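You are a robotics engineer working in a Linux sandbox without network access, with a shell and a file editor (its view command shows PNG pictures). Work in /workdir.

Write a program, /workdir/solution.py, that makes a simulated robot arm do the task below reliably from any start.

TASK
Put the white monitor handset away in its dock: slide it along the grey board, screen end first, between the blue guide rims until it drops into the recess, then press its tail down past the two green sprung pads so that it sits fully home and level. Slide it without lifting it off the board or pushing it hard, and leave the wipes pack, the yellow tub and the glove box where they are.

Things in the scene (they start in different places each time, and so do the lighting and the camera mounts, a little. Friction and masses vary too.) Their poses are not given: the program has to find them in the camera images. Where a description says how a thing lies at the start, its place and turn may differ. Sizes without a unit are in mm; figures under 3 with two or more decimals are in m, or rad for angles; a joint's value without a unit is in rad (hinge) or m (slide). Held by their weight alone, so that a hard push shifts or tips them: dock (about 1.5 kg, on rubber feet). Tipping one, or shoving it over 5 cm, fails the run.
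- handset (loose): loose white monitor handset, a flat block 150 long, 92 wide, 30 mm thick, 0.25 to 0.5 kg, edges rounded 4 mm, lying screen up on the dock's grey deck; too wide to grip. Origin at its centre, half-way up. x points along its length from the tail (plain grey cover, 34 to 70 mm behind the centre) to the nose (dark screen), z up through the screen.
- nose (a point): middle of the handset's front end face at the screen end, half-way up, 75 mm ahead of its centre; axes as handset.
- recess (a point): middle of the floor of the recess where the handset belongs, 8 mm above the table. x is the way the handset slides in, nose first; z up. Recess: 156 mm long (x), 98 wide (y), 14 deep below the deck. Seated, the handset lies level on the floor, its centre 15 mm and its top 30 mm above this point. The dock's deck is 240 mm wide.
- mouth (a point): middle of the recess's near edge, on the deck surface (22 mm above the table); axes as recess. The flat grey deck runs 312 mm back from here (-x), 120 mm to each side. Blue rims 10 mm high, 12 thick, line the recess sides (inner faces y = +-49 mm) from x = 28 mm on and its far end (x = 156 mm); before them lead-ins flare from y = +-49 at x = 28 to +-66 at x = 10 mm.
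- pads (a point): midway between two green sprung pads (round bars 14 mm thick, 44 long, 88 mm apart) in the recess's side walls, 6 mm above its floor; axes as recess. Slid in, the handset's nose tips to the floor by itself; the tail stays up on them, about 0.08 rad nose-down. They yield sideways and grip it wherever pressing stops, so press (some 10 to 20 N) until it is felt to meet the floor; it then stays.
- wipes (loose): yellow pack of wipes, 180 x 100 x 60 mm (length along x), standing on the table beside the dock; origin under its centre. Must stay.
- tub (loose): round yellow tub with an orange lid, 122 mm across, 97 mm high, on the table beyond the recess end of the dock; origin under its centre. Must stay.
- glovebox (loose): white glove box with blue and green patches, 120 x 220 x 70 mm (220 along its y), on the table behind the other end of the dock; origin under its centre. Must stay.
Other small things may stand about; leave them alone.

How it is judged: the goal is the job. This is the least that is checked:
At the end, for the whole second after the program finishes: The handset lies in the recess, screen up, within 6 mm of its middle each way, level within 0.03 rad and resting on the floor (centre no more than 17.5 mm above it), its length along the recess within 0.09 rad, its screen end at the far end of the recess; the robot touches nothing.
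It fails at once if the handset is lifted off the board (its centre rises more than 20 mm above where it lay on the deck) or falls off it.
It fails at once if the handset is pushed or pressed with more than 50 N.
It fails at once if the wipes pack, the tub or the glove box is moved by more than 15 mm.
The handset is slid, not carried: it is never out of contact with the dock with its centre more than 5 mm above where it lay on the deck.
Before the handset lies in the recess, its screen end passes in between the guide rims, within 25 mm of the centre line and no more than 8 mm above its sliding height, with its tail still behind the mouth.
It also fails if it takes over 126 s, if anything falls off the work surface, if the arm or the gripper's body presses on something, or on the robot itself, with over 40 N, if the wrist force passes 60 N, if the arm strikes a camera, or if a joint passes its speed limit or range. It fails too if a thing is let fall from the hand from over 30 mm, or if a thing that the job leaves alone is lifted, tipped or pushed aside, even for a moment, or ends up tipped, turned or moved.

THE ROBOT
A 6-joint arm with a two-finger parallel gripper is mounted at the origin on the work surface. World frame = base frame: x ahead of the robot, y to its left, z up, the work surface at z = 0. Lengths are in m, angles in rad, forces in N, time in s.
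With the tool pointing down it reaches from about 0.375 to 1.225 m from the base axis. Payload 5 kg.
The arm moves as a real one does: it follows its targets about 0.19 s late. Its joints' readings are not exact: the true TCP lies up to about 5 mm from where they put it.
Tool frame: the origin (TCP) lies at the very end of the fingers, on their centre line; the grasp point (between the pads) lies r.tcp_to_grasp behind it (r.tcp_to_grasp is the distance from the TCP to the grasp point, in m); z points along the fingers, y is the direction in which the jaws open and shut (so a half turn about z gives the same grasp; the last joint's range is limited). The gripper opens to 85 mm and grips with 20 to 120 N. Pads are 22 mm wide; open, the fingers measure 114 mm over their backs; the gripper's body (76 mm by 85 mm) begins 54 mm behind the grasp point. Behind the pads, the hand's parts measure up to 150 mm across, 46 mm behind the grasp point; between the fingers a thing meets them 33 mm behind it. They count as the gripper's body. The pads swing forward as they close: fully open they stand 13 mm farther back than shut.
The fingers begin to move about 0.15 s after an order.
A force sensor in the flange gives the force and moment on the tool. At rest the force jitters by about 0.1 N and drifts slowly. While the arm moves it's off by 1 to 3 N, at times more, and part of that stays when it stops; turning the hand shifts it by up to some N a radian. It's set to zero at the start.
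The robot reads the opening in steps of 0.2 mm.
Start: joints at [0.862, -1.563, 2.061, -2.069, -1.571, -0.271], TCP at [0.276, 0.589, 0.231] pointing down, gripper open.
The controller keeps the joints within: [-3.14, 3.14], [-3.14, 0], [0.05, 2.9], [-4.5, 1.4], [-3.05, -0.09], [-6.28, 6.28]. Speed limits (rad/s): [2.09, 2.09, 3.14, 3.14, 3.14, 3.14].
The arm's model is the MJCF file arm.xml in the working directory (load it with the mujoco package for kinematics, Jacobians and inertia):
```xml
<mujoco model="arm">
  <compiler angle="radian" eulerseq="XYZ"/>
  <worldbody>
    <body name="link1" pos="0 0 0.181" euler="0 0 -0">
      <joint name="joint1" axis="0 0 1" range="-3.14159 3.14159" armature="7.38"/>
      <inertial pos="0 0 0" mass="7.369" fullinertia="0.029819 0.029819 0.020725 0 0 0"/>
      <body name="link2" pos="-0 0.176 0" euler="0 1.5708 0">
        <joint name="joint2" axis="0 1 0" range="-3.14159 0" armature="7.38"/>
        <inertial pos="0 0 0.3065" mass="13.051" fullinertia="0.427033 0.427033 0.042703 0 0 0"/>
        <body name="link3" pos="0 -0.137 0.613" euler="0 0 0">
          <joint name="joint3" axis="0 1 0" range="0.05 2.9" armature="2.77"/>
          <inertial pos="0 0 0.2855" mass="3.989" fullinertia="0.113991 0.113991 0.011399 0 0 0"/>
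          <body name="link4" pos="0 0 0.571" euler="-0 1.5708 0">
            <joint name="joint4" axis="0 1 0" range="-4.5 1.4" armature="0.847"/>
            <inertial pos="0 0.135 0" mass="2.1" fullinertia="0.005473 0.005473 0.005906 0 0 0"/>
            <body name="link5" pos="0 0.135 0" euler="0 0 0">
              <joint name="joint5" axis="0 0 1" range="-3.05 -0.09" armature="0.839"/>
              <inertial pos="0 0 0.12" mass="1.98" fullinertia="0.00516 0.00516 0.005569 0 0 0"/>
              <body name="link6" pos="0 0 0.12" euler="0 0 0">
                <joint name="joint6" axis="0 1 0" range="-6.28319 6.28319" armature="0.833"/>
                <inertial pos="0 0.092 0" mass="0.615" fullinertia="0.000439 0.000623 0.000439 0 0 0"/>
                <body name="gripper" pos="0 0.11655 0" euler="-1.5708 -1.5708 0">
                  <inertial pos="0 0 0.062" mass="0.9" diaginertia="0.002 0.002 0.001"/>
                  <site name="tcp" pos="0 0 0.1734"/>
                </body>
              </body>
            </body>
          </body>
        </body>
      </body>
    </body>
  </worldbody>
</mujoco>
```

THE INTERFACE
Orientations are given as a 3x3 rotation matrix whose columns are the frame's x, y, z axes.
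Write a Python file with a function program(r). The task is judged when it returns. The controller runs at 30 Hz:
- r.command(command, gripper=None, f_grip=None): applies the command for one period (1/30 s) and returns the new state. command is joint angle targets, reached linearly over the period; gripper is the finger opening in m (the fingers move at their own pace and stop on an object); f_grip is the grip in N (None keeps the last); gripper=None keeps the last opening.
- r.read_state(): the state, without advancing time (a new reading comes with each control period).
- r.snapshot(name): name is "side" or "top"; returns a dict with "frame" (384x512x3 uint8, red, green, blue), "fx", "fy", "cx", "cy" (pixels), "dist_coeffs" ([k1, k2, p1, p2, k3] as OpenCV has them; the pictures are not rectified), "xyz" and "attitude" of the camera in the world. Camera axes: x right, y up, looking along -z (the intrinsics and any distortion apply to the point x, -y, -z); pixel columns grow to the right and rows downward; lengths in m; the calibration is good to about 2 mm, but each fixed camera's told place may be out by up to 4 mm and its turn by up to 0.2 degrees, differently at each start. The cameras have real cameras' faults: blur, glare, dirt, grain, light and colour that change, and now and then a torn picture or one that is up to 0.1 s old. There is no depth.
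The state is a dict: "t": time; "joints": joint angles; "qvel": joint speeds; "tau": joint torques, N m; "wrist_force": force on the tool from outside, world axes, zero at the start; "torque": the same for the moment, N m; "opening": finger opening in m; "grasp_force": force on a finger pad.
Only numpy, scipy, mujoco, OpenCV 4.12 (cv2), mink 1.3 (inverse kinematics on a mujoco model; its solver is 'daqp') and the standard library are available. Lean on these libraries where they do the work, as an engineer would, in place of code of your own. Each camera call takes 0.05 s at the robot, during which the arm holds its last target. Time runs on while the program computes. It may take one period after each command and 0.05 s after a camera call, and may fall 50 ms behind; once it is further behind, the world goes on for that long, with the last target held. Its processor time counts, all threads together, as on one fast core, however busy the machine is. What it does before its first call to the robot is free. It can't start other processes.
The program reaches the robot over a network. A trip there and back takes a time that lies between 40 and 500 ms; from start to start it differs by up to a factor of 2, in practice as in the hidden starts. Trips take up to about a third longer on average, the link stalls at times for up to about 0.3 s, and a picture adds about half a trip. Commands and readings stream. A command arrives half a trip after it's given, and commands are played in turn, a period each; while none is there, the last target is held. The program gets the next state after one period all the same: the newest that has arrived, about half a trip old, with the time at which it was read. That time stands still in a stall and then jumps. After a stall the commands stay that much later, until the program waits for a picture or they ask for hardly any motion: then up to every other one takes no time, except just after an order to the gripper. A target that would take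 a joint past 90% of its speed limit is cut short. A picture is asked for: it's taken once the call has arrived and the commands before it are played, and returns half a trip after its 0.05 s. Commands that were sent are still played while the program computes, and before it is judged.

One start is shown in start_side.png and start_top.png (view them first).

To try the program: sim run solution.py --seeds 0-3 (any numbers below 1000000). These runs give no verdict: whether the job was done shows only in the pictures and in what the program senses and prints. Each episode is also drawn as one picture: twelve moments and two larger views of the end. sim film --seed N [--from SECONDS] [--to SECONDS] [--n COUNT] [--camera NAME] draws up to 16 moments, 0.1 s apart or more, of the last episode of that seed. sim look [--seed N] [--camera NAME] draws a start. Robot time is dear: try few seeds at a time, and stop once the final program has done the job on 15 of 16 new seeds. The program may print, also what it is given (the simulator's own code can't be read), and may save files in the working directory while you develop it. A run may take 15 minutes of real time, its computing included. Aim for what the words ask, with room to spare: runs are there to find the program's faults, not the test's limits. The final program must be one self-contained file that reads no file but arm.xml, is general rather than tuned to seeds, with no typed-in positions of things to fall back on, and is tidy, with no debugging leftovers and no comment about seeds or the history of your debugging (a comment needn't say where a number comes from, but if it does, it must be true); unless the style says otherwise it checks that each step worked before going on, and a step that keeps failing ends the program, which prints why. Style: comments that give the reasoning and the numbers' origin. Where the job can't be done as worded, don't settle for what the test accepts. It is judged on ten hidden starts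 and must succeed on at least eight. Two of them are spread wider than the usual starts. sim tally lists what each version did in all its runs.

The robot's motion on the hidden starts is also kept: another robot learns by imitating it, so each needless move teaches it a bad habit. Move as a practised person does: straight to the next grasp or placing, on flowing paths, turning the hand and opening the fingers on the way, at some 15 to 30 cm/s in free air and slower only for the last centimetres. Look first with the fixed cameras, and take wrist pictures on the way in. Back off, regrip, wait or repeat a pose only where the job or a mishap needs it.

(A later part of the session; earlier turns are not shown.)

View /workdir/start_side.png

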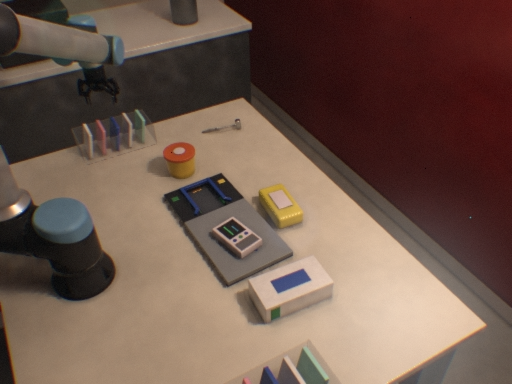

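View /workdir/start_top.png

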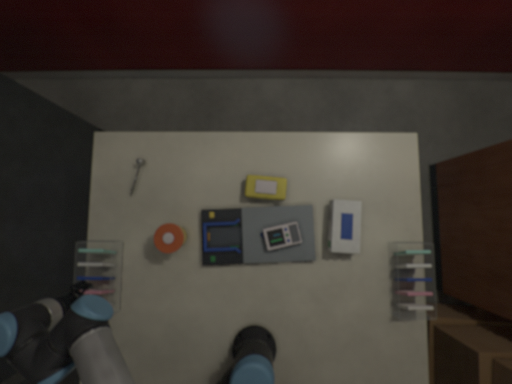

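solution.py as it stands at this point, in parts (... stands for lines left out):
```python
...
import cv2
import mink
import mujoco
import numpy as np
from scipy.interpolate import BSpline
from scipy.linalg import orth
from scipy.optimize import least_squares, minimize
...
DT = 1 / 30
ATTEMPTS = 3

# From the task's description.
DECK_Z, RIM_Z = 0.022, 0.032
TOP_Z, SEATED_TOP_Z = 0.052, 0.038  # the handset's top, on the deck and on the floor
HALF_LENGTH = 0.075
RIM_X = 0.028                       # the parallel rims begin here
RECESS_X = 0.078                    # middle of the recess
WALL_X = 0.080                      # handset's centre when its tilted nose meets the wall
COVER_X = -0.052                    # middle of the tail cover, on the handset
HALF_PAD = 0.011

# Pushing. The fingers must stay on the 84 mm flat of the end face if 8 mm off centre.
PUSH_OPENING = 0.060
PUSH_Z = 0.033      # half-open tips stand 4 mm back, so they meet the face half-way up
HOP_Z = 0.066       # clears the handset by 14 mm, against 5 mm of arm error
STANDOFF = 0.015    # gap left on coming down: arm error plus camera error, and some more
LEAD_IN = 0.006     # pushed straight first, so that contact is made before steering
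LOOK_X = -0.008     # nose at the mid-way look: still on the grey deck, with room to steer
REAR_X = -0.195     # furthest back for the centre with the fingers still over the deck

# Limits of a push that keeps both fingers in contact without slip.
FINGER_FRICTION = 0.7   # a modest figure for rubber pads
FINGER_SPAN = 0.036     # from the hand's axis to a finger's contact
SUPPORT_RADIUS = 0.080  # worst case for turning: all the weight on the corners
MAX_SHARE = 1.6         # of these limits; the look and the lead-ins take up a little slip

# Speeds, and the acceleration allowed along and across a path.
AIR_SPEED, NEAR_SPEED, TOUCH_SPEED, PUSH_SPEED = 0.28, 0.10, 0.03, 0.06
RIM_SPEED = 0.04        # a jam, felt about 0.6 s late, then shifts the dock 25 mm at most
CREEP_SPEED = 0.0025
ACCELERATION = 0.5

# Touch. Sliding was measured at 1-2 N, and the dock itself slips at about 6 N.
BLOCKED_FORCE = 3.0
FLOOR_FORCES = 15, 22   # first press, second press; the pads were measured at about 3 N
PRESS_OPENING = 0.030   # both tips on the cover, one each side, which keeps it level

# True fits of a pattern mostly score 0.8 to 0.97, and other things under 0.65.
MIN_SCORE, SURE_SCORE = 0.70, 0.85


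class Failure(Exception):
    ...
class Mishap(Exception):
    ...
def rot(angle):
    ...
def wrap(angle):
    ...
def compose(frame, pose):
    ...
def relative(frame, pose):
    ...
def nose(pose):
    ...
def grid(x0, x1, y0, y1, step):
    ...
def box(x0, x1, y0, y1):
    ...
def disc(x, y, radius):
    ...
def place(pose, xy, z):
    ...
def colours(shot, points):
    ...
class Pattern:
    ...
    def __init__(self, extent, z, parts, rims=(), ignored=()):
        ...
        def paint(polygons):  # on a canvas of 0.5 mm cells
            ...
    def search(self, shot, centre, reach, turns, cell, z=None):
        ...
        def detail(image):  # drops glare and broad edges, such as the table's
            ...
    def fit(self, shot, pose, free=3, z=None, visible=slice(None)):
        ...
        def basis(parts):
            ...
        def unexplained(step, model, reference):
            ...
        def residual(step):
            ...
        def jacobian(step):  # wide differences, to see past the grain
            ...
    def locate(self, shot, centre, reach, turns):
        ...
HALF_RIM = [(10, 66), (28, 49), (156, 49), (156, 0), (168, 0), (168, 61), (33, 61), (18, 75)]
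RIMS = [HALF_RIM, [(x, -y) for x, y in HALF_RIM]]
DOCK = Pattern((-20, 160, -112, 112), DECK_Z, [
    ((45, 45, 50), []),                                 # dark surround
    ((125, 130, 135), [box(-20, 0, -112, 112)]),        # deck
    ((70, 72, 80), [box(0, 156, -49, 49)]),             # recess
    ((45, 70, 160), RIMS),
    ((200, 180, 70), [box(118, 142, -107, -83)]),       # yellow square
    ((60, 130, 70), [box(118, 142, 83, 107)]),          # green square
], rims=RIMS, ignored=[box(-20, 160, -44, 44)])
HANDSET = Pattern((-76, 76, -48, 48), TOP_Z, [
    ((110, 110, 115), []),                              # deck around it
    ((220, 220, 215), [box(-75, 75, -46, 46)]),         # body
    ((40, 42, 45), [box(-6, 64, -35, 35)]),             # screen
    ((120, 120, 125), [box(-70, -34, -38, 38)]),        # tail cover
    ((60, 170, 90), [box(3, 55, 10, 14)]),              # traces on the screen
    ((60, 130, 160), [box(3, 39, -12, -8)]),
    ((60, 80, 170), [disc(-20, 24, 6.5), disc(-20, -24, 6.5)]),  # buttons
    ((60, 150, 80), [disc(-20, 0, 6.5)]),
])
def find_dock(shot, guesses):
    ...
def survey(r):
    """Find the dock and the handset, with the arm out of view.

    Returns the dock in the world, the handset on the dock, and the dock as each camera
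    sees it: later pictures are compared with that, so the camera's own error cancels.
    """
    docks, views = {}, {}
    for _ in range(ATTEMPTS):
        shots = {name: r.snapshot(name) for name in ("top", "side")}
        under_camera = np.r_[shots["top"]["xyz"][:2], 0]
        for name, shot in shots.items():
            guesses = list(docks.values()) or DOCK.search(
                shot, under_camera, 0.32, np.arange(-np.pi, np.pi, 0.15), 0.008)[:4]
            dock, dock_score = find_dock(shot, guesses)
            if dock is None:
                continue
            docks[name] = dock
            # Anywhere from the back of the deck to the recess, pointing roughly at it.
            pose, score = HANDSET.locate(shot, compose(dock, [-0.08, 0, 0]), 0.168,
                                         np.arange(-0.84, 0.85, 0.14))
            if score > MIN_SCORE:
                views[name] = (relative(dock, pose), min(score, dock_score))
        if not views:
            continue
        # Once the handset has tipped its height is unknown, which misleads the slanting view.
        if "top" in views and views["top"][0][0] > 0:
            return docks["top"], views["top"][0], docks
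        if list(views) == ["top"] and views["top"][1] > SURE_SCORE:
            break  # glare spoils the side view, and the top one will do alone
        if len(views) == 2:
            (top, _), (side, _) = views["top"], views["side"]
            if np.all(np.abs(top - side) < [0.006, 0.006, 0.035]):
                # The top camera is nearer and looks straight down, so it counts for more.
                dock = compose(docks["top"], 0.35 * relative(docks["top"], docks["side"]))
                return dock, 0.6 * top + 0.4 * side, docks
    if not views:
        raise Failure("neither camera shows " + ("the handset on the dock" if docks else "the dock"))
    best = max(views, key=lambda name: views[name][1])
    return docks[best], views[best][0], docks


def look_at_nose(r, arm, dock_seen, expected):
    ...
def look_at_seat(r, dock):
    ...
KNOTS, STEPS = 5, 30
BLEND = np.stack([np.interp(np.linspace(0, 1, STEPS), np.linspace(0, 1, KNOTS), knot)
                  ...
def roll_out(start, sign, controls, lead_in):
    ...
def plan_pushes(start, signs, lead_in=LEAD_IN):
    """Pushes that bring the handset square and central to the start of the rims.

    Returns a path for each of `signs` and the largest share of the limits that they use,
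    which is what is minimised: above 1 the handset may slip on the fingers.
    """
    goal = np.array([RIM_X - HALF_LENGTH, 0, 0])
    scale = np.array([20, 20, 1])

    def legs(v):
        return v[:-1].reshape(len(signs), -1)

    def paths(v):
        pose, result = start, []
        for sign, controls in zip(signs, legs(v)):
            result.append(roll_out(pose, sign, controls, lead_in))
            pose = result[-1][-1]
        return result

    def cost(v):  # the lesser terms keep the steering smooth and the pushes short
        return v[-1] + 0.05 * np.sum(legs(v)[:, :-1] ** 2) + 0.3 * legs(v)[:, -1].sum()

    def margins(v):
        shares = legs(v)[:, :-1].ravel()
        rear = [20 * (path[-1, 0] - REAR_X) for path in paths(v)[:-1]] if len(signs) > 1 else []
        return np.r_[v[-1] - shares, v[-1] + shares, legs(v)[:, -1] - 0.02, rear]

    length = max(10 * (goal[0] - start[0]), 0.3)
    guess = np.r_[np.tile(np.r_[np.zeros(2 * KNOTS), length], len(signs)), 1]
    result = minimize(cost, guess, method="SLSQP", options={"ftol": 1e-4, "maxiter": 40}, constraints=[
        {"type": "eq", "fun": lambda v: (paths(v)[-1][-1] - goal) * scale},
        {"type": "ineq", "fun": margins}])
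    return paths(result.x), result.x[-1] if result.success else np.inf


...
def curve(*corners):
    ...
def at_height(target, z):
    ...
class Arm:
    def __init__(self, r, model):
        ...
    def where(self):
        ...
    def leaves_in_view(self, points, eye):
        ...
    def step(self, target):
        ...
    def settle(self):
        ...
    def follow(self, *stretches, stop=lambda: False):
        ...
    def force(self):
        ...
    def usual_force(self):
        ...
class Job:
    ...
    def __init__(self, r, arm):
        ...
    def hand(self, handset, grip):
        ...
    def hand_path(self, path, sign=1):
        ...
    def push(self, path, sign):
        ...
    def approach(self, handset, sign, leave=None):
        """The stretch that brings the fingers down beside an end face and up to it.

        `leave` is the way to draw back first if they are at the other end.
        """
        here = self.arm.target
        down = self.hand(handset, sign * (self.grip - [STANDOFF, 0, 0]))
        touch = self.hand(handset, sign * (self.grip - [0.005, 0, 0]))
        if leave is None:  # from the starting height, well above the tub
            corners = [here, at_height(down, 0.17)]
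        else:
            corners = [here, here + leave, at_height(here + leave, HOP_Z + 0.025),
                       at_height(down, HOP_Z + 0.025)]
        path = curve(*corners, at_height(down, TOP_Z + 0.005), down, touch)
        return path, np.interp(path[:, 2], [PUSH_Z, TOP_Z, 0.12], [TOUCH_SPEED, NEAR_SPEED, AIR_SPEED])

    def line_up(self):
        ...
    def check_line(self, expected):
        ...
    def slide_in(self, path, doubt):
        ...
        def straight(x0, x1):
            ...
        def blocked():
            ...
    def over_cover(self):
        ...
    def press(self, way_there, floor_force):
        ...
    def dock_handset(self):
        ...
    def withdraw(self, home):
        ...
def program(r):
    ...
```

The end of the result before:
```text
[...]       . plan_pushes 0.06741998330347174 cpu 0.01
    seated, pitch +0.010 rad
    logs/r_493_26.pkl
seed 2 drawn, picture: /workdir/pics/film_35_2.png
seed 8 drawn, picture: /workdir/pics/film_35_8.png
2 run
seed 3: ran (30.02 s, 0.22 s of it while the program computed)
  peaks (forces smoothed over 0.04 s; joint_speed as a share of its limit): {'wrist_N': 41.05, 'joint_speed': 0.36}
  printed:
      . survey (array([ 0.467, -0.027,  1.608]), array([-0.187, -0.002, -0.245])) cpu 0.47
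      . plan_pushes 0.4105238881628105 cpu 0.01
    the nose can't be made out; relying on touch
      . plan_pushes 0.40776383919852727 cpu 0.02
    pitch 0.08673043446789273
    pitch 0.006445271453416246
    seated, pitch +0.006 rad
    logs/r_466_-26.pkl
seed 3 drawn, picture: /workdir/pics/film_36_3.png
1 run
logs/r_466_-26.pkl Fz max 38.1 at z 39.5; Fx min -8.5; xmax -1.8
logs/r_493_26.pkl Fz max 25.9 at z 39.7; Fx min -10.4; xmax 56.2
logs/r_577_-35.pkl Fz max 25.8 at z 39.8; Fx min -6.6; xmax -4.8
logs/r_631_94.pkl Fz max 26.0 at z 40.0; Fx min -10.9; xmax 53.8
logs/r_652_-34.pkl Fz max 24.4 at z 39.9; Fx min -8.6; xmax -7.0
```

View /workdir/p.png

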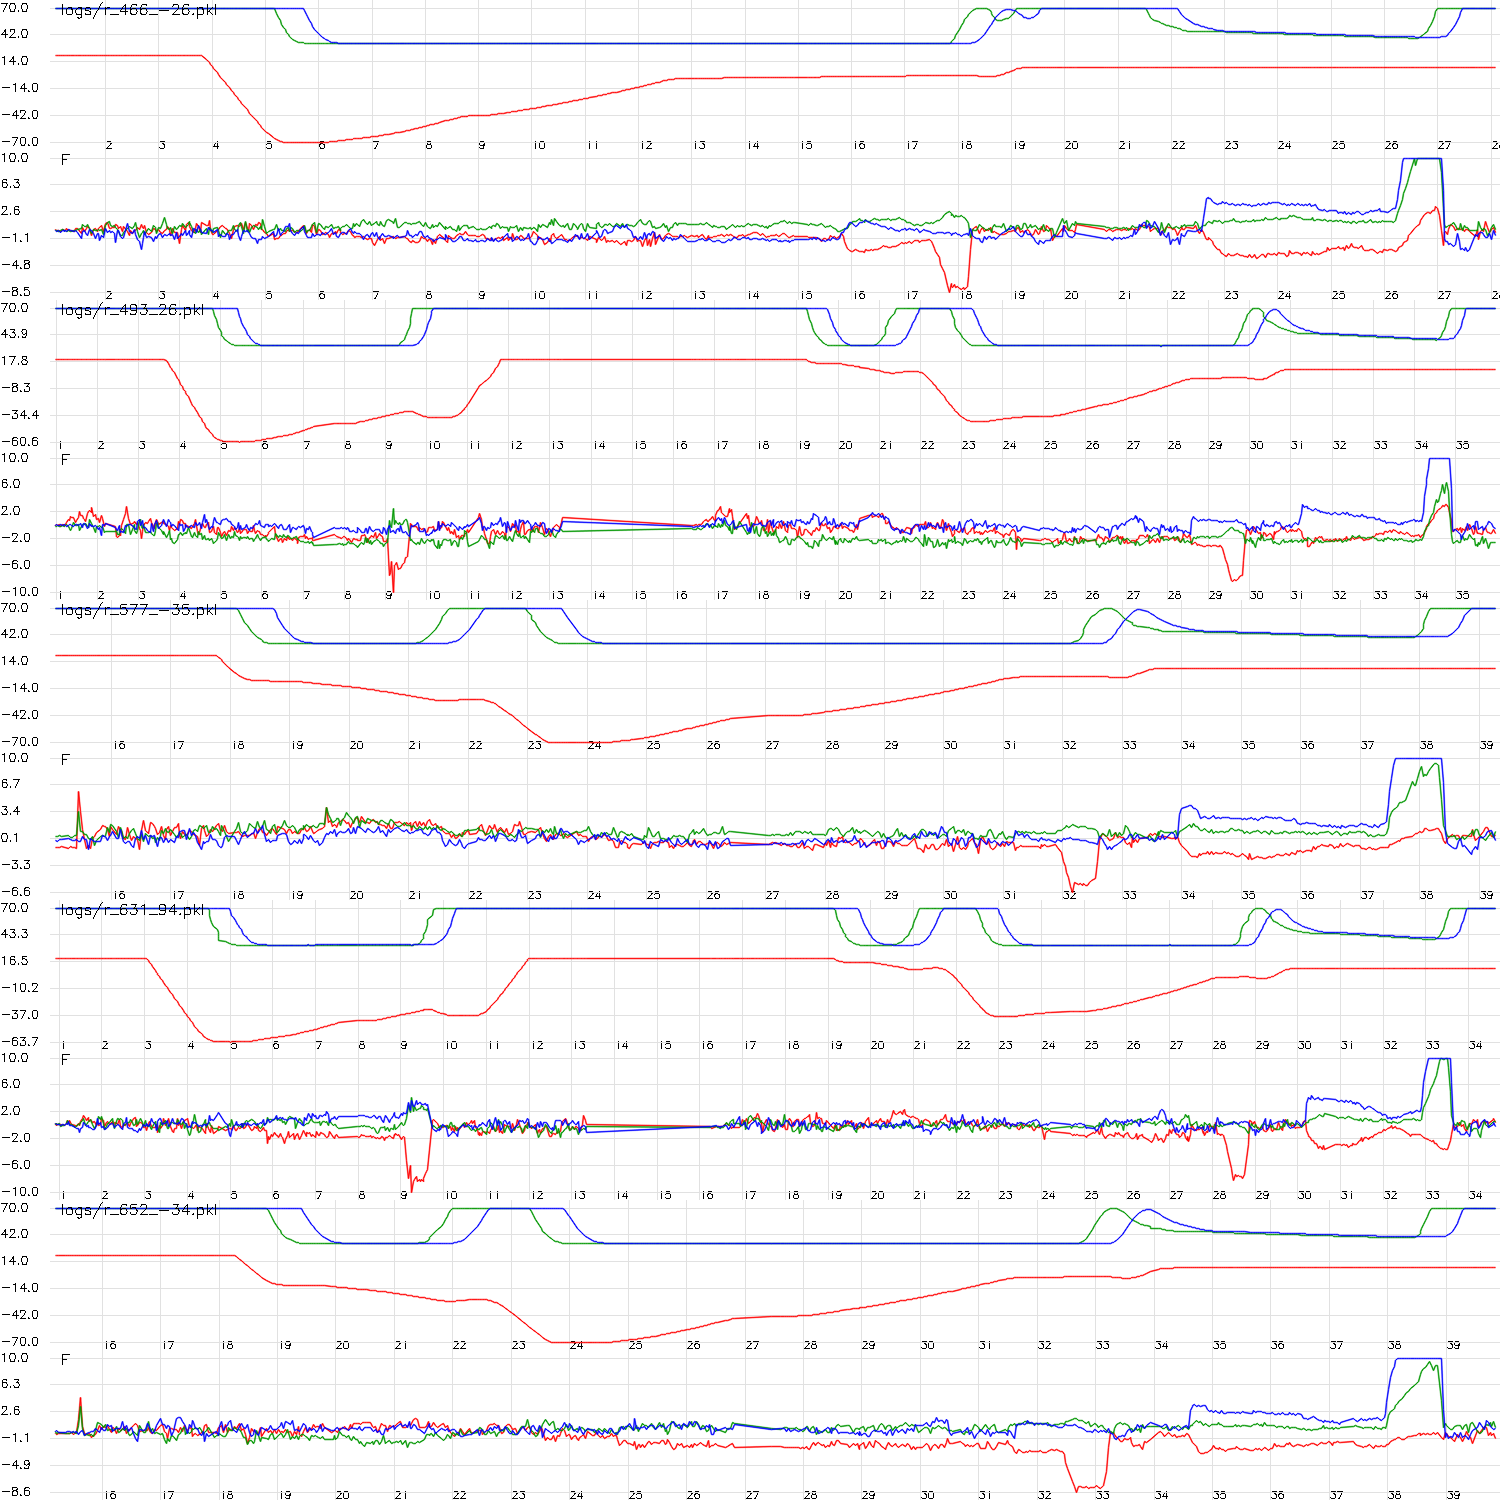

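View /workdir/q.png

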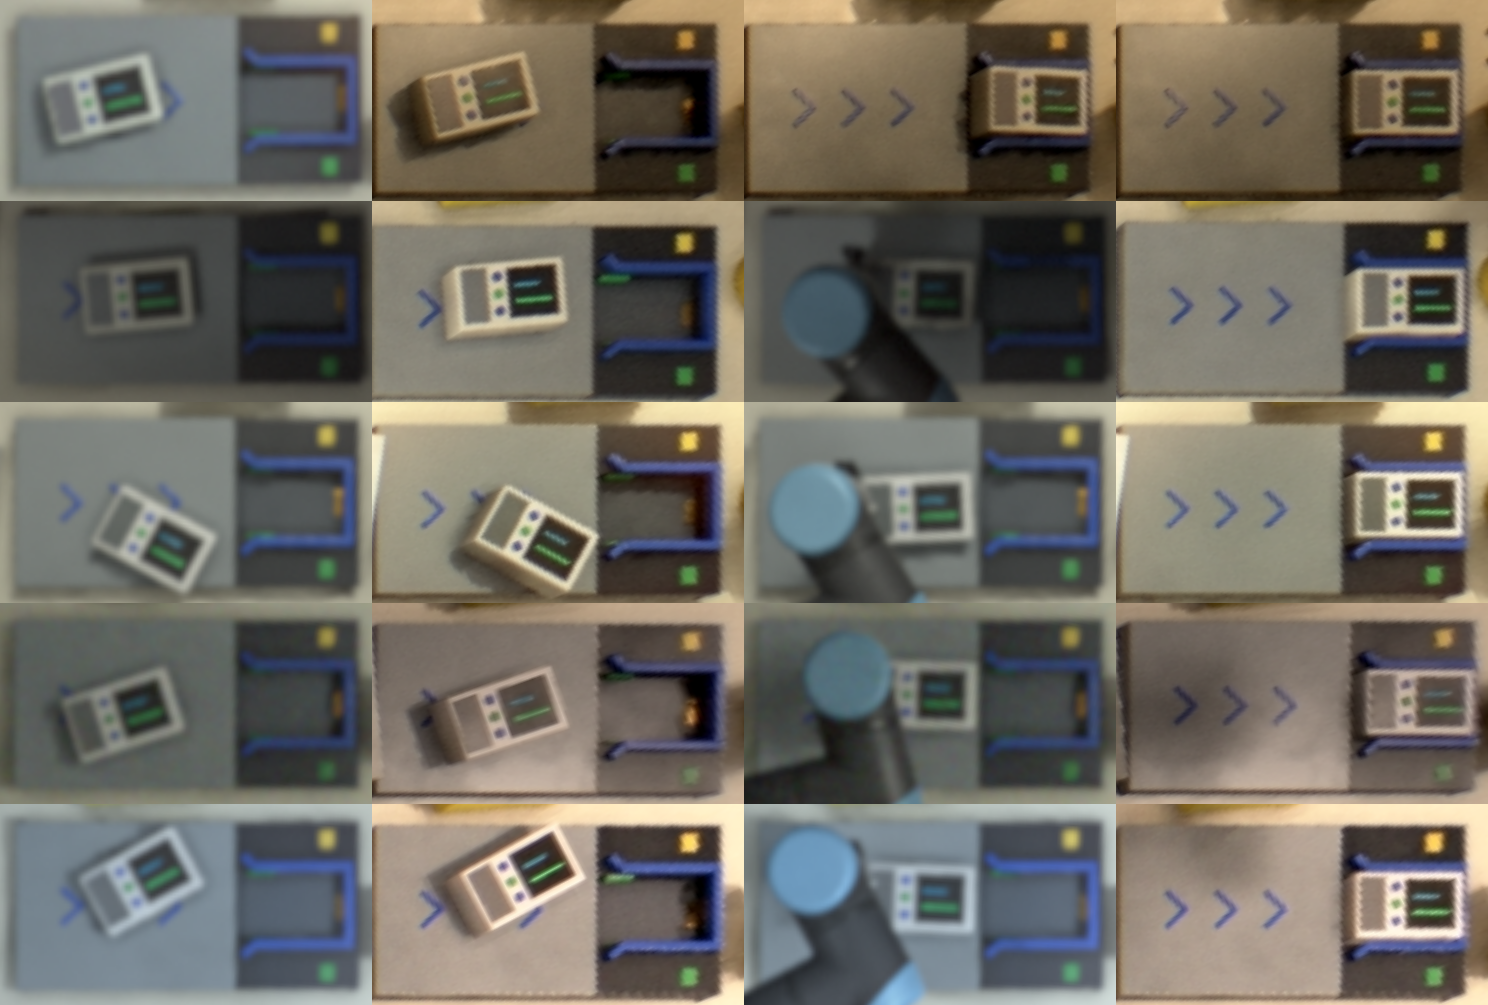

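```bash
cd /workdir; python - <<'E'
s=open('solution.py').read()
def rep(a,b):
    global s
    assert s.count(a)==1,a
    s=s.replace(a,b)
rep("15, 22 ","15, 19 ")
rep("guesses = list(docks.values()) or DOCK","guesses = [docks[seen] for seen in views] or DOCK")
rep("shifts the dock 25 mm at most","shifts the dock some 25 mm")
rep("STANDOFF = 0.015    # gap left on coming down: arm error plus camera error, and some more\n",
    "STANDOFF = 0.015    # gap left on coming down: arm error plus camera error, and some more\nTIGHT_STANDOFF = 0.010  # at the deck's edge, beyond which other things stand\n")
rep("RIM_X = 0.028 ","DECK_BACK, DECK_SIDE = -0.312, 0.120\nRIM_X = 0.028 ")
rep('''        down = self.hand(handset, sign * (self.grip - [STANDOFF, 0, 0]))
''','''        # The fingers' outer back corners; over their backs they measure 29 mm more than the gap.
        back, side = self.grip[0] - STANDOFF - HALF_PAD, (PUSH_OPENING + 0.029) / 2
        tips = np.array([compose(handset, [sign * back, y, 0]) for y in (-side, side)])
        over_deck = tips[:, 0].min() > DECK_BACK and np.abs(tips[:, 1]).max() < DECK_SIDE
        down = self.hand(handset, sign * (self.grip - [STANDOFF if over_deck else TIGHT_STANDOFF, 0, 0]))
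''')
rep('''    return paths(result.x), result.x[-1] if result.success else np.inf''','''    arrives = np.abs(miss(result.x)).max() < 0.01 and margins(result.x).min() > -0.01
    return paths(result.x), result.x[-1] if arrives else np.inf''')
rep('''    def margins(v):''','''    def miss(v):
        return (paths(v)[-1][-1] - goal) * scale

    def margins(v):''')
rep('''options={"ftol": 1e-4, "maxiter": 40}, constraints=[
        {"type": "eq", "fun": lambda v: (paths(v)[-1][-1] - goal) * scale},
        {"type": "ineq", "fun": margins}])''','''options={"ftol": 1e-4, "maxiter": 40},
                      constraints=[{"type": "eq", "fun": miss}, {"type": "ineq", "fun": margins}])''')
rep("    scale = np.array([20, 20, 1])\n","    scale = np.array([20, 20, 1])  # 50 mm counts as one radian\n")
open('solution.py','w').write(s)
E
cat > t5.py <<'E'
from solution import *
rng=np.random.default_rng(0);np.set_printoptions(precision=3,suppress=True)
for name,lo,hi in(('usual',[-.193,-.035,-.36],[-.133,.035,.36]),('wide',[-.21,-.052,-.55],[-.115,.052,.55])):
    S=[];nb=0;S2=[]
    for i in range(300):
        h=rng.uniform(lo,hi);p,s=plan_pushes(h,[1])
        if s>1 and h[0]>REAR_X+2*LEAD_IN:p,s=min((p,s),plan_pushes(h,[-1,1]),key=lambda a:a[1])
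        nb+=len(p)==2;S.append(s)
        e=[x for i,x in enumerate(p[-1]) if i==0 or nose(x)[0]<LOOK_X][-1]
        s2=plan_pushes(e+rng.normal(0,[.003,.0015,0]),[1],0)[1];S2.append(s2)
        if s>1.1 or s2>1.5:print(h,s,len(p),s2)
    print(name,'back-outs',nb,np.percentile(S,[50,90,100]),np.percentile(S2,[50,90,100]))
E
OMP_NUM_THREADS=1 python t5.py; sed -n '/^# -* the job/,$p' solution.py
```

```text
usual back-outs 10 [0.337 0.751 0.986] [0.347 0.737 1.032]
wide back-outs 52 [0.403 0.857 1.082] [0.412 0.851 1.229]
# ---------------------------------------------------------------- the job

class Job:
    """One try at docking the handset, beginning with a look."""

    def __init__(self, r, arm):
        self.r, self.arm = r, arm
        self.dock, self.start, self.dock_seen = survey(r)
        self.ahead = np.r_[rot(self.dock[2])[:, 0], 0, 0]
        # The hand's pose relative to the handset while pushing its tail.
        self.grip = np.array([-HALF_LENGTH - HALF_PAD, 0, 0])

    def hand(self, handset, grip):
        x, y, heading = compose(compose(self.dock, handset), grip)
        return np.array([x, y, PUSH_Z, heading])

    def hand_path(self, path, sign=1):
        return np.array([self.hand(pose, sign * self.grip) for pose in path])

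    def push(self, path, sign):
        """The stretch for a push: it meets the handset gently, then picks up speed."""
        travel = np.linalg.norm(np.array(path)[:, :2] - path[0][:2], axis=1)
        return self.hand_path(path, sign), np.interp(travel, [0, 0.015], [TOUCH_SPEED, PUSH_SPEED])

    def approach(self, handset, sign, leave=None):
        """The stretch that brings the fingers down beside an end face and up to it.

        `leave` is the way to draw back first if they are at the other end.
        """
        here = self.arm.target
        # The fingers' outer back corners; over their backs they measure 29 mm more than the gap.
        back, side = self.grip[0] - STANDOFF - HALF_PAD, (PUSH_OPENING + 0.029) / 2
        tips = np.array([compose(handset, [sign * back, y, 0]) for y in (-side, side)])
        over_deck = tips[:, 0].min() > DECK_BACK and np.abs(tips[:, 1]).max() < DECK_SIDE
        down = self.hand(handset, sign * (self.grip - [STANDOFF if over_deck else TIGHT_STANDOFF, 0, 0]))
        touch = self.hand(handset, sign * (self.grip - [0.005, 0, 0]))
        if leave is None:  # from the starting height, well above the tub
            corners = [here, at_height(down, 0.17)]
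        else:
            corners = [here, here + leave, at_height(here + leave, HOP_Z + 0.025),
                       at_height(down, HOP_Z + 0.025)]
        path = curve(*corners, at_height(down, TOP_Z + 0.005), down, touch)
        return path, np.interp(path[:, 2], [PUSH_Z, TOP_Z, 0.12], [TOUCH_SPEED, NEAR_SPEED, AIR_SPEED])

    def line_up(self):
        """Steer the handset to just before the lead-ins. Returns its pose there."""
        paths, share = plan_pushes(self.start, [1])
        if nose(self.start)[0] > LOOK_X - 2 * LEAD_IN:
            share = np.inf
        if share > 1 and self.start[0] > REAR_X + 2 * LEAD_IN:
            # Too askew for the room left: ease it back by the nose first, as in parking.
            paths, share = min((paths, share), plan_pushes(self.start, [-1, 1]), key=lambda plan: plan[1])
        if share > MAX_SHARE:
            raise Failure("the handset lies too askew to be steered into the dock")
        if len(paths) == 2:
            self.arm.follow(self.approach(self.start, -1), self.push(paths[0], -1))
            way_in = self.approach(paths[0][-1], 1, leave=0.010 * self.ahead)
        else:
            way_in = self.approach(self.start, 1)
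        path = [pose for i, pose in enumerate(paths[-1]) if i == 0 or nose(pose)[0] < LOOK_X]
        self.arm.follow(way_in, self.push(path, 1))
        return path[-1]

    def check_line(self, expected):
        """See where the handset really sits on the fingers.

        Returns the path on to the rims, and how far out its place along the slide may be.
        """
        seen = None
        if "top" in self.dock_seen:
            self.arm.settle()
            seen = look_at_nose(self.r, self.arm, self.dock_seen["top"], expected)
        if seen is None:
            print("the nose can't be made out; relying on touch")
            return plan_pushes(expected, [1], 0)[0][0], 0.009
        self.grip = relative(seen, compose(expected, self.grip))
        (path,), share = plan_pushes(seen, [1], 0)
        if share > MAX_SHARE:
            raise Mishap("the handset is too far off line to enter the rims")
        return path, 0.0025

    def slide_in(self, path, doubt):
        """Push along `path` and straight on, creeping over the last `doubt` to the far wall."""
        arm = self.arm

        def straight(x0, x1):
            return self.hand_path([np.array([x, 0, 0]) for x in np.linspace(x0, x1, 60)])

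        def blocked():
            return (arm.usual_force() - arm.force()) @ self.ahead[:3] > BLOCKED_FORCE

        near_wall = WALL_X - doubt
        stopped = arm.follow(
            (self.hand_path(path), RIM_SPEED),
            (straight(min(path[-1][0], near_wall), near_wall), np.linspace(RIM_SPEED, PUSH_SPEED, 60)),
            (straight(near_wall, WALL_X + doubt + 0.002), CREEP_SPEED), stop=blocked)
        short = (self.hand(np.array([WALL_X, 0, 0]), self.grip) - arm.where()) @ self.ahead
        if stopped and short > doubt + 0.002:
            raise Mishap(f"the handset stuck {1000 * short:.0f} mm short of the far wall")

    def over_cover(self):
        """From behind the tail to above its cover, on the handset's centre line."""
        return self.arm.target + np.r_[rot(self.dock[2]) @ ([COVER_X, 0] - self.grip[:2]), 0, 0]

    def press(self, way_there, floor_force):
        """Follow `way_there` to above the cover and press until the floor is felt."""
        arm = self.arm
        arm.opening = PRESS_OPENING
        spot = way_there[-1]
        # The tail gives way for 12 mm, so only the last 7 (arm error and margin) need care.
        careful = at_height(spot, SEATED_TOP_Z + 0.007)
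        way_down = np.linspace(spot, careful, 20)
        arm.follow((way_there, np.interp(way_there[:, 2], [HOP_Z, 0.12], [NEAR_SPEED, AIR_SPEED])),
                   (way_down, np.linspace(0.03, 0.008, 20)))
        # Readings come too late to stop on. But the arm is a spring, so the force is capped
        # by keeping the target only a little below the sensed height. Its give grows with
        # reach (measured: about 0.03 mm/N at 0.47 m, 0.045 at 0.64); 15 N extra keeps it going.
        lead = (floor_force + 15) * 0.00007 * np.linalg.norm(spot[:2])
        unloaded = arm.usual_force()[2]
        deadline = arm.state["t"] + 20
        while arm.force()[2] - unloaded < floor_force:
            z = np.clip(arm.where()[2] - lead, arm.target[2] - 0.003 * DT, arm.target[2])
            if z < SEATED_TOP_Z - 0.010 or arm.state["t"] > deadline:
                raise Mishap("the press did not meet the floor")
            arm.step(at_height(spot, z))

    def dock_handset(self):
        arm = self.arm
        arm.opening = PUSH_OPENING
        if nose(self.start)[0] < RIM_X + 0.010:
            self.slide_in(*self.check_line(self.line_up()))
        else:  # already between the rims, after a mishap
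            arm.follow(self.approach(self.start, 1))
            self.slide_in([self.start * [1, 0, 0] - [0.005, 0, 0]], 0.009)

        spot = at_height(self.over_cover(), TOP_Z + 0.005)
        back = arm.target - 0.008 * self.ahead
        way_there = curve(arm.target, back, at_height(back, HOP_Z + 0.004), at_height(spot, HOP_Z + 0.004), spot)
        for floor_force in FLOOR_FORCES:
            self.press(way_there, floor_force)
            # From 150 mm up the hand no longer hides the recess from the side camera.
            arm.follow((np.linspace(arm.target, at_height(spot, SEATED_TOP_Z + 0.15), 60), AIR_SPEED))
            arm.settle()
            pitch = look_at_seat(self.r, self.dock_seen.get("side", self.dock))
            if pitch is None:
                print("pressed to the floor by touch; the side camera could not confirm it")
                return
            if abs(pitch) < 0.03:
                print(f"seated, pitch {pitch:+.3f} rad")
                return
            way_there = np.linspace(arm.target, spot, 60)
        raise Mishap("the handset does not lie level in the recess")

    def withdraw(self, home):
        """Draw back from the handset, rise, and get out of the cameras' way."""
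        here = self.arm.target
        # From the sensed place, since after a jam the target is well ahead of it.
        back = at_height(self.arm.where(), here[2]) - 0.010 * self.ahead
        path = curve(here, back, at_height(back, here[2] + 0.04), at_height(back, home[2]), home)
        self.arm.follow((path, AIR_SPEED))


def program(r):
    arm = Arm(r, mujoco.MjModel.from_xml_path("arm.xml"))
    home = arm.target
    try:
        for _ in range(ATTEMPTS):
            job = Job(r, arm)
            try:
                return job.dock_handset()
            except Mishap as mishap:
                print(mishap)
                job.withdraw(home)
        raise Failure(f"the handset is not seated after {ATTEMPTS} tries")
    except Failure as failure:
        print("giving up:", failure)
```

```bash
cd /workdir; python - <<'E'
s=open('solution.py').read()
def rep(a,b):
    global s
    assert s.count(a)==1,a
    s=s.replace(a,b)
rep("[0][0], 0.009","[0][0], BLIND_DOUBT");rep("return path, 0.0025","return path, SEEN_DOUBT");rep("0, 0]], 0.009)","0, 0]], BLIND_DOUBT)")
rep("PRESS_OPENING = 0.030 ","SEEN_DOUBT, BLIND_DOUBT = 0.0025, 0.009  # in the far wall's place, with and without the look\nPRESS_OPENING = 0.030 ")
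rep("""LOOK_X - 2 * LEAD_IN:
""","""LOOK_X - 2 * LEAD_IN:  # no room for a push before the look
""")
rep("""        if stopped and short""","""        # A wall that isn't felt is no mishap: the push ends past the furthest it can be.
        if stopped and short""")
rep("""        spot = at_height(self.over_cover()""","""        # Ease off the tail, so as not to drag it up, and hop onto the cover.
        spot = at_height(self.over_cover()""")
rep("The tail gives way for 12 mm, so only the last 7 (arm error and margin) need care.","The pads give way softly, so only the last 7 mm (arm error and margin) need care.")
open('solution.py','w').write(s)
E
sim run solution.py --seeds 100-107 | grep -v "printed:"
```

```text
seed 100: ran (22.66 s, 0.23 s of it while the program computed)
  peaks (forces smoothed over 0.04 s; joint_speed as a share of its limit): {'wrist_N': 33.97, 'joint_speed': 0.32}
    seated, pitch +0.006 rad
seed 101: ran (23.51 s, 0.24 s of it while the program computed)
  peaks (forces smoothed over 0.04 s; joint_speed as a share of its limit): {'wrist_N': 27.12, 'joint_speed': 0.38}
    seated, pitch +0.005 rad
seed 102: ran (22.0 s, 0.26 s of it while the program computed)
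  peaks (forces smoothed over 0.04 s; joint_speed as a share of its limit): {'wrist_N': 27.46, 'joint_speed': 0.32}
    seated, pitch +0.015 rad
seed 103: ran (21.23 s, 0.23 s of it while the program computed)
  peaks (forces smoothed over 0.04 s; joint_speed as a share of its limit): {'wrist_N': 26.04, 'joint_speed': 0.27}
    seated, pitch -0.003 rad
seed 104: ran (21.41 s, 0.23 s of it while the program computed)
  peaks (forces smoothed over 0.04 s; joint_speed as a share of its limit): {'wrist_N': 26.7, 'joint_speed': 0.32}
    seated, pitch +0.016 rad
seed 105: ran (23.48 s, 0.27 s of it while the program computed)
  peaks (forces smoothed over 0.04 s; joint_speed as a share of its limit): {'wrist_N': 27.63, 'joint_speed': 0.27}
    seated, pitch +0.003 rad
seed 106: ran (27.64 s, 0.24 s of it while the program computed)
  peaks (forces smoothed over 0.04 s; joint_speed as a share of its limit): {'wrist_N': 26.68, 'joint_speed': 0.29}
    seated, pitch +0.004 rad
seed 107: ran (22.13 s, 0.23 s of it while the program computed)
  peaks (forces smoothed over 0.04 s; joint_speed as a share of its limit): {'wrist_N': 28.4, 'joint_speed': 0.28}
    seated, pitch +0.009 rad
seed 100 drawn, picture: /workdir/pics/film_44_100.png
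seed 101 drawn, picture: /workdir/pics/film_44_101.png
seed 102 drawn, picture: /workdir/pics/film_44_102.png
seed 103 drawn, picture: /workdir/pics/film_44_103.png
seed 104 drawn, picture: /workdir/pics/film_44_104.png
seed 105 drawn, picture: /workdir/pics/film_44_105.png
seed 106 drawn, picture: /workdir/pics/film_44_106.png
seed 107 drawn, picture: /workdir/pics/film_44_107.png
8 run
```

View /workdir/pics/film_44_106.png

```bash
cd /workdir; sim run solution.py --seeds 108-115 | grep -v "printed:\|drawn"; sim tally | tail -8
python - <<'E'
import cv2,glob,numpy as np
T=[]
for s in range(100,116):
    im=cv2.imread(glob.glob('pics/film_*_%d.png'%s)[0])
    a=cv2.resize(im[50:215,90:260],(340,330),interpolation=cv2.INTER_CUBIC);b=im[775:1105,780:1120].copy()
    cv2.putText(a,str(s),(5,20),0,.7,(0,255,255),2);T.append(np.hstack([a,b]))
for k in(0,1):cv2.imwrite('end%d.png'%k,np.vstack([np.hstack(T[8*k+2*i:8*k+2*i+2]) for i in range(4)]))
E
```

View /workdir/end0.png

View /workdir/end1.png

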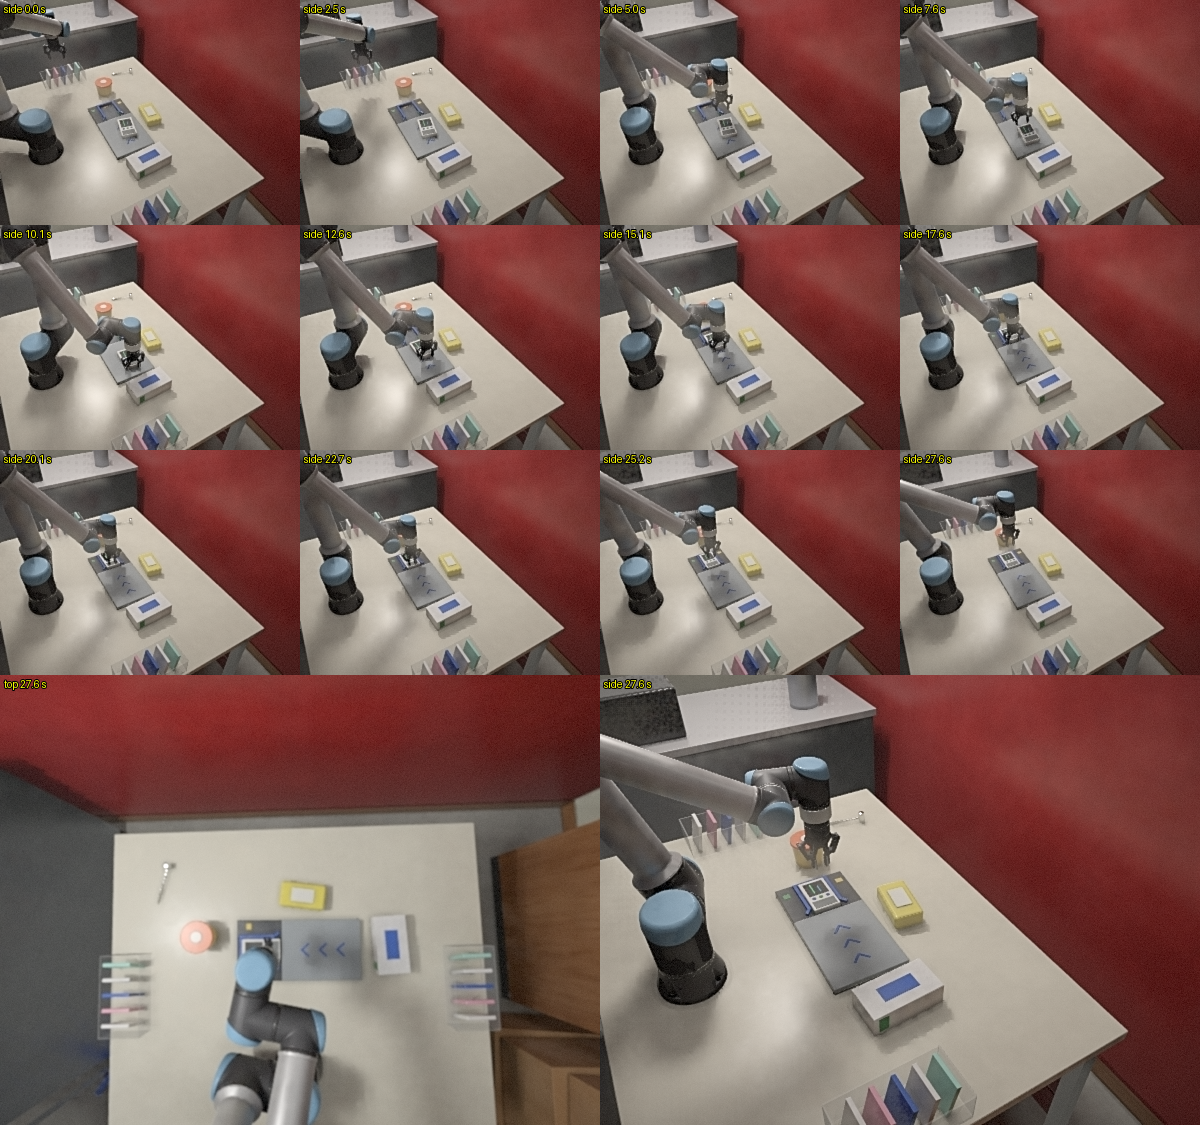

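```text
seed 108: ran (22.73 s, 0.23 s of it while the program computed)
  peaks (forces smoothed over 0.04 s; joint_speed as a share of its limit): {'wrist_N': 36.39, 'joint_speed': 0.31}
    seated, pitch +0.001 rad
seed 109: ran (22.04 s, 0.26 s of it while the program computed)
  peaks (forces smoothed over 0.04 s; joint_speed as a share of its limit): {'wrist_N': 25.49, 'joint_speed': 0.28}
    seated, pitch +0.004 rad
seed 110: ran (22.37 s, 0.24 s of it while the program computed)
  peaks (forces smoothed over 0.04 s; joint_speed as a share of its limit): {'wrist_N': 32.43, 'joint_speed': 0.3}
    seated, pitch +0.010 rad
seed 111: ran (23.8 s, 0.23 s of it while the program computed)
  peaks (forces smoothed over 0.04 s; joint_speed as a share of its limit): {'wrist_N': 29.21, 'joint_speed': 0.27}
    seated, pitch +0.001 rad
seed 112: ran (21.53 s, 0.19 s of it while the program computed)
  peaks (forces smoothed over 0.04 s; joint_speed as a share of its limit): {'wrist_N': 35.0, 'joint_speed': 0.39}
    seated, pitch +0.005 rad
seed 113: ran (20.89 s, 0.24 s of it while the program computed)
  peaks (forces smoothed over 0.04 s; joint_speed as a share of its limit): {'wrist_N': 25.11, 'joint_speed': 0.29}
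    seated, pitch +0.006 rad
seed 114: ran (21.97 s, 0.19 s of it while the program computed)
  peaks (forces smoothed over 0.04 s; joint_speed as a share of its limit): {'wrist_N': 27.6, 'joint_speed': 0.32}
    seated, pitch -0.016 rad
seed 115: ran (24.68 s, 0.29 s of it while the program computed)
  peaks (forces smoothed over 0.04 s; joint_speed as a share of its limit): {'wrist_N': 26.54, 'joint_speed': 0.27}
    seated, pitch +0.006 rad
8 run
version 2, e1.py: 2 runs, on seeds 0-1; peak wrist force 60 N, highest fall 0 mm, largest shift of a thing to be left alone 0 mm
version 3, e1.py: 2 runs, on seeds 0-1; peak wrist force 46 N, highest fall 0 mm, largest shift of a thing to be left alone 0 mm
version 4, dev.py: 5 runs, on seeds 0-4; peak wrist force 45 N, highest fall 0 mm, largest shift of a thing to be left alone 0 mm
version 5, dev.py: 6 runs, on seeds 3,5-9; peak wrist force 30 N, highest fall 0 mm, largest shift of a thing to be left alone 0 mm
version 6, dev_stage.py: 2 runs, on seeds 5,7; peak wrist force 27 N, highest fall 0 mm, largest shift of a thing to be left alone 0 mm
version 7, dev_jam.py: 2 runs, on seeds 2,8; peak wrist force 27 N, highest fall 0 mm, largest shift of a thing to be left alone 0 mm
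version 8, dev_blind.py: 1 runs, on seeds 3; peak wrist force 41 N, highest fall 0 mm, largest shift of a thing to be left alone 0 mm
version 9, solution.py as it stands: 16 runs, on seeds 100-115; peak wrist force 36 N, highest fall 0 mm, largest shift of a thing to be left alone 0 mm
```

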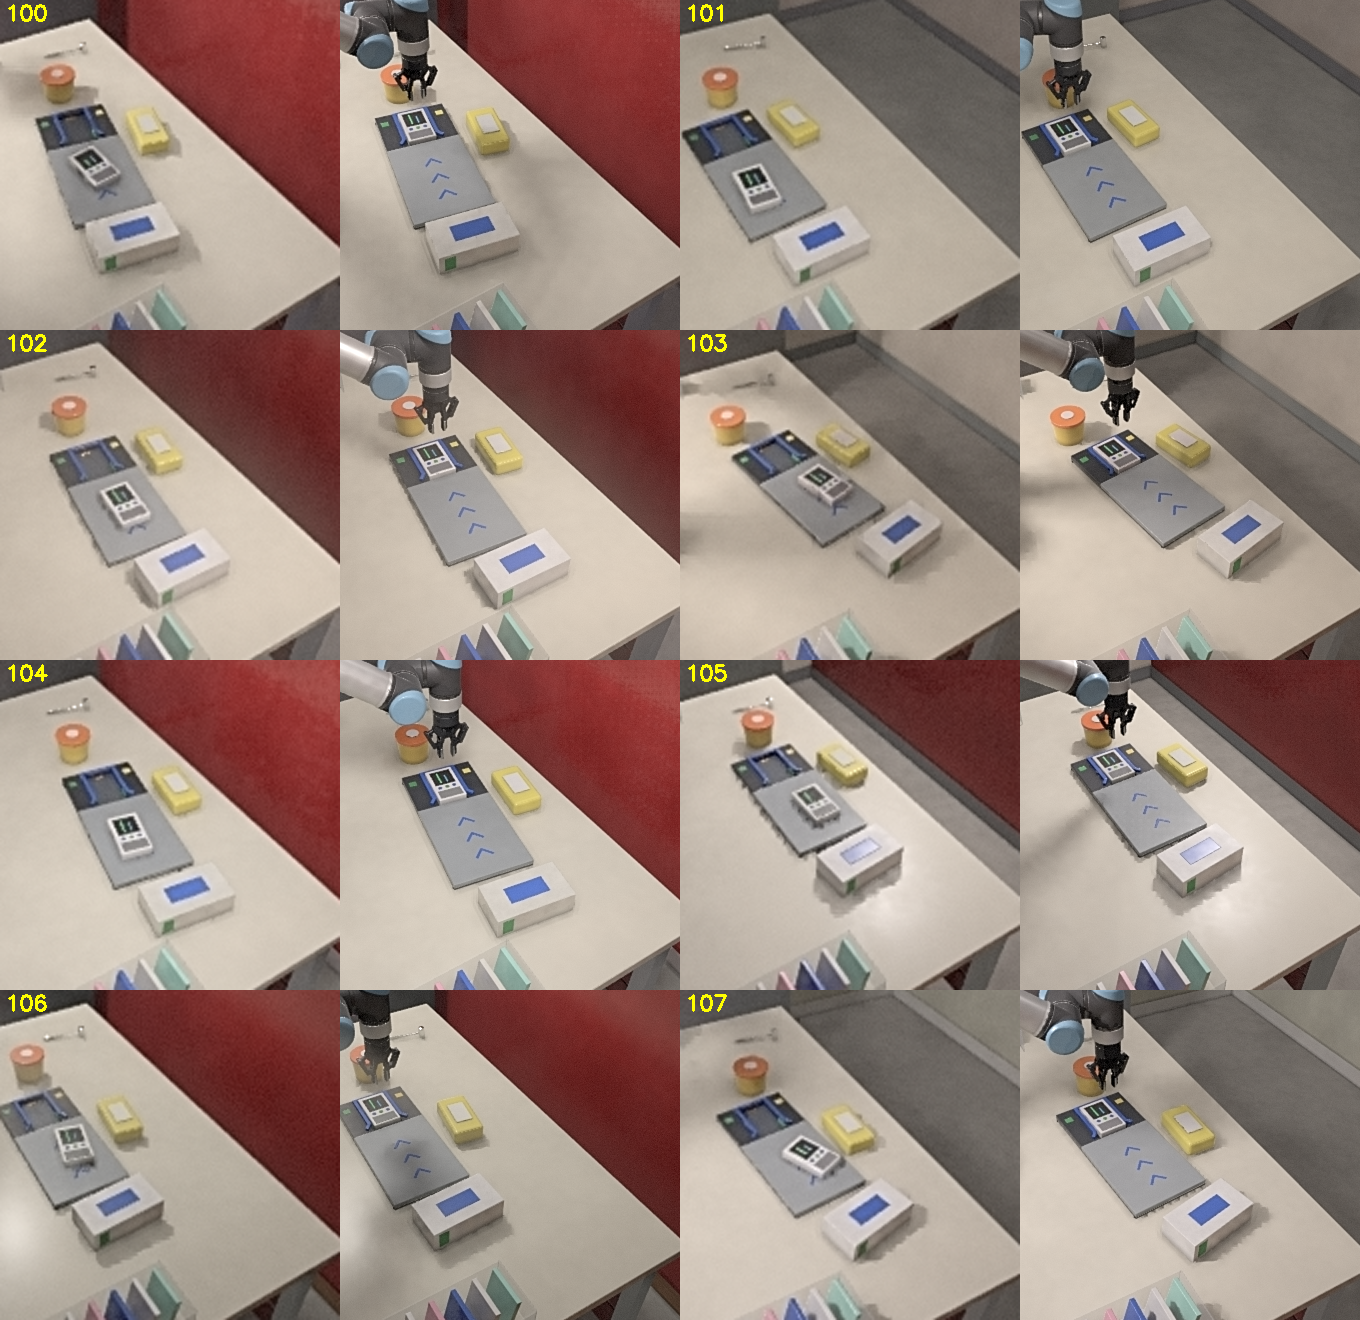

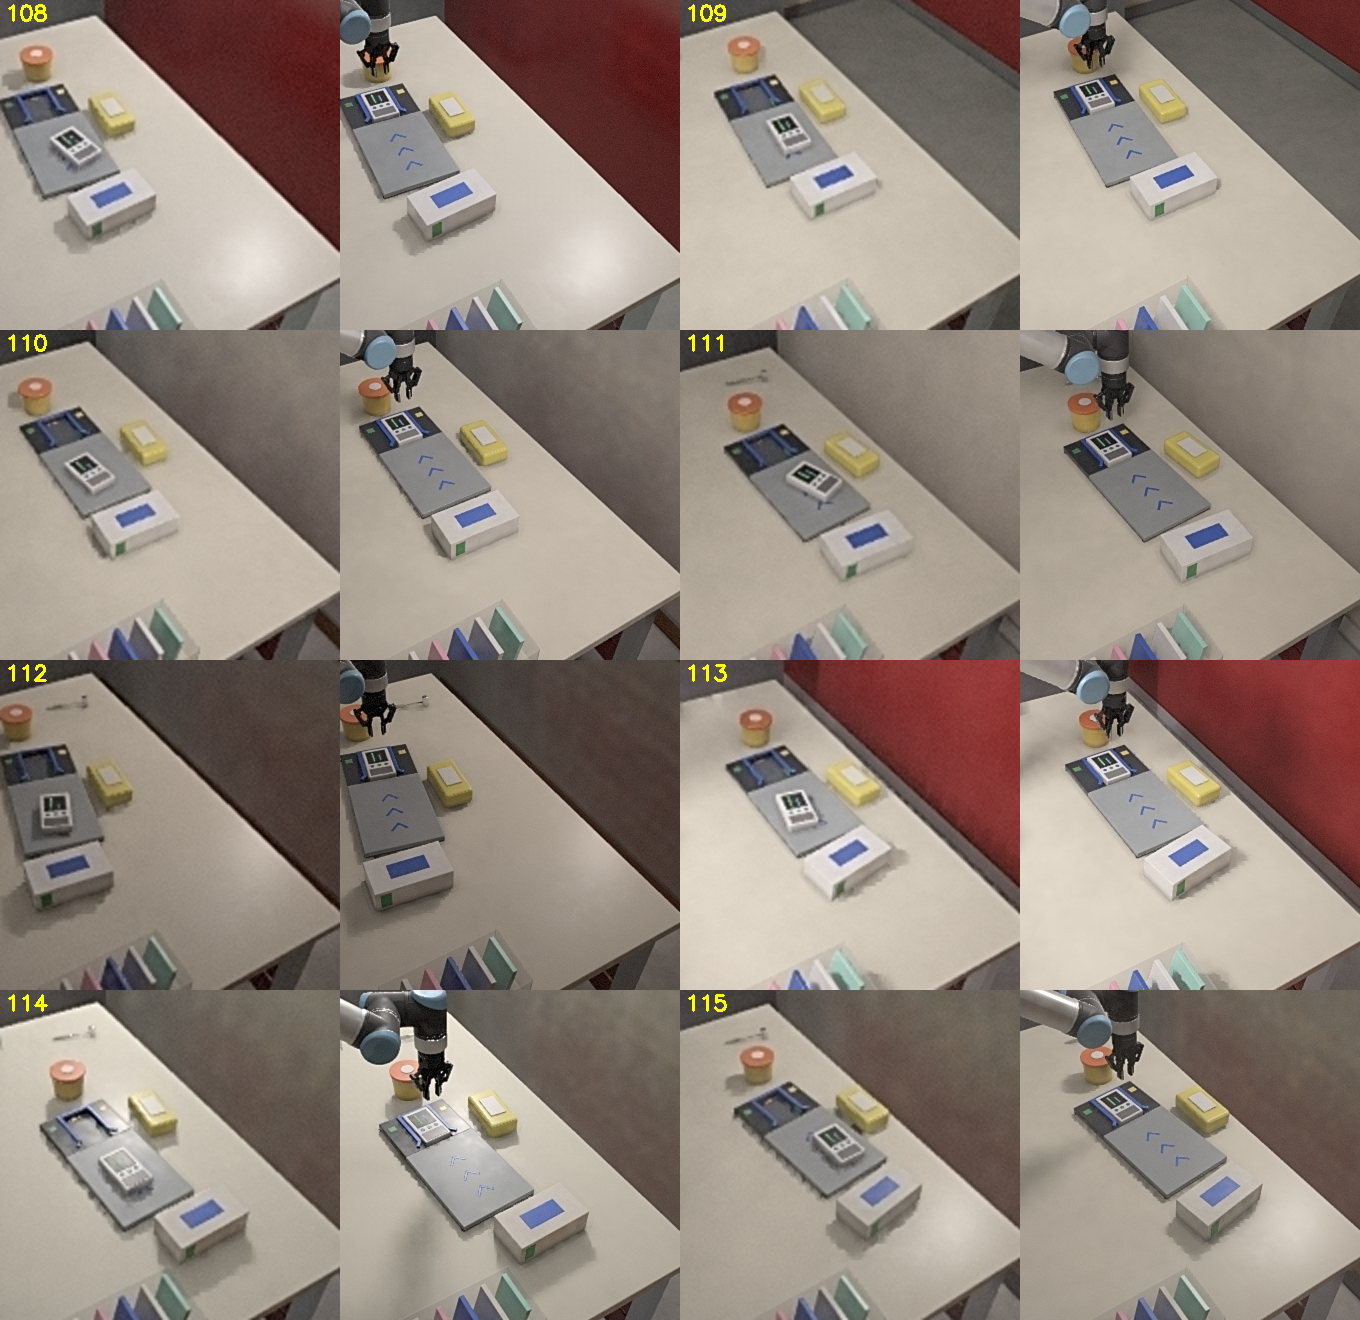

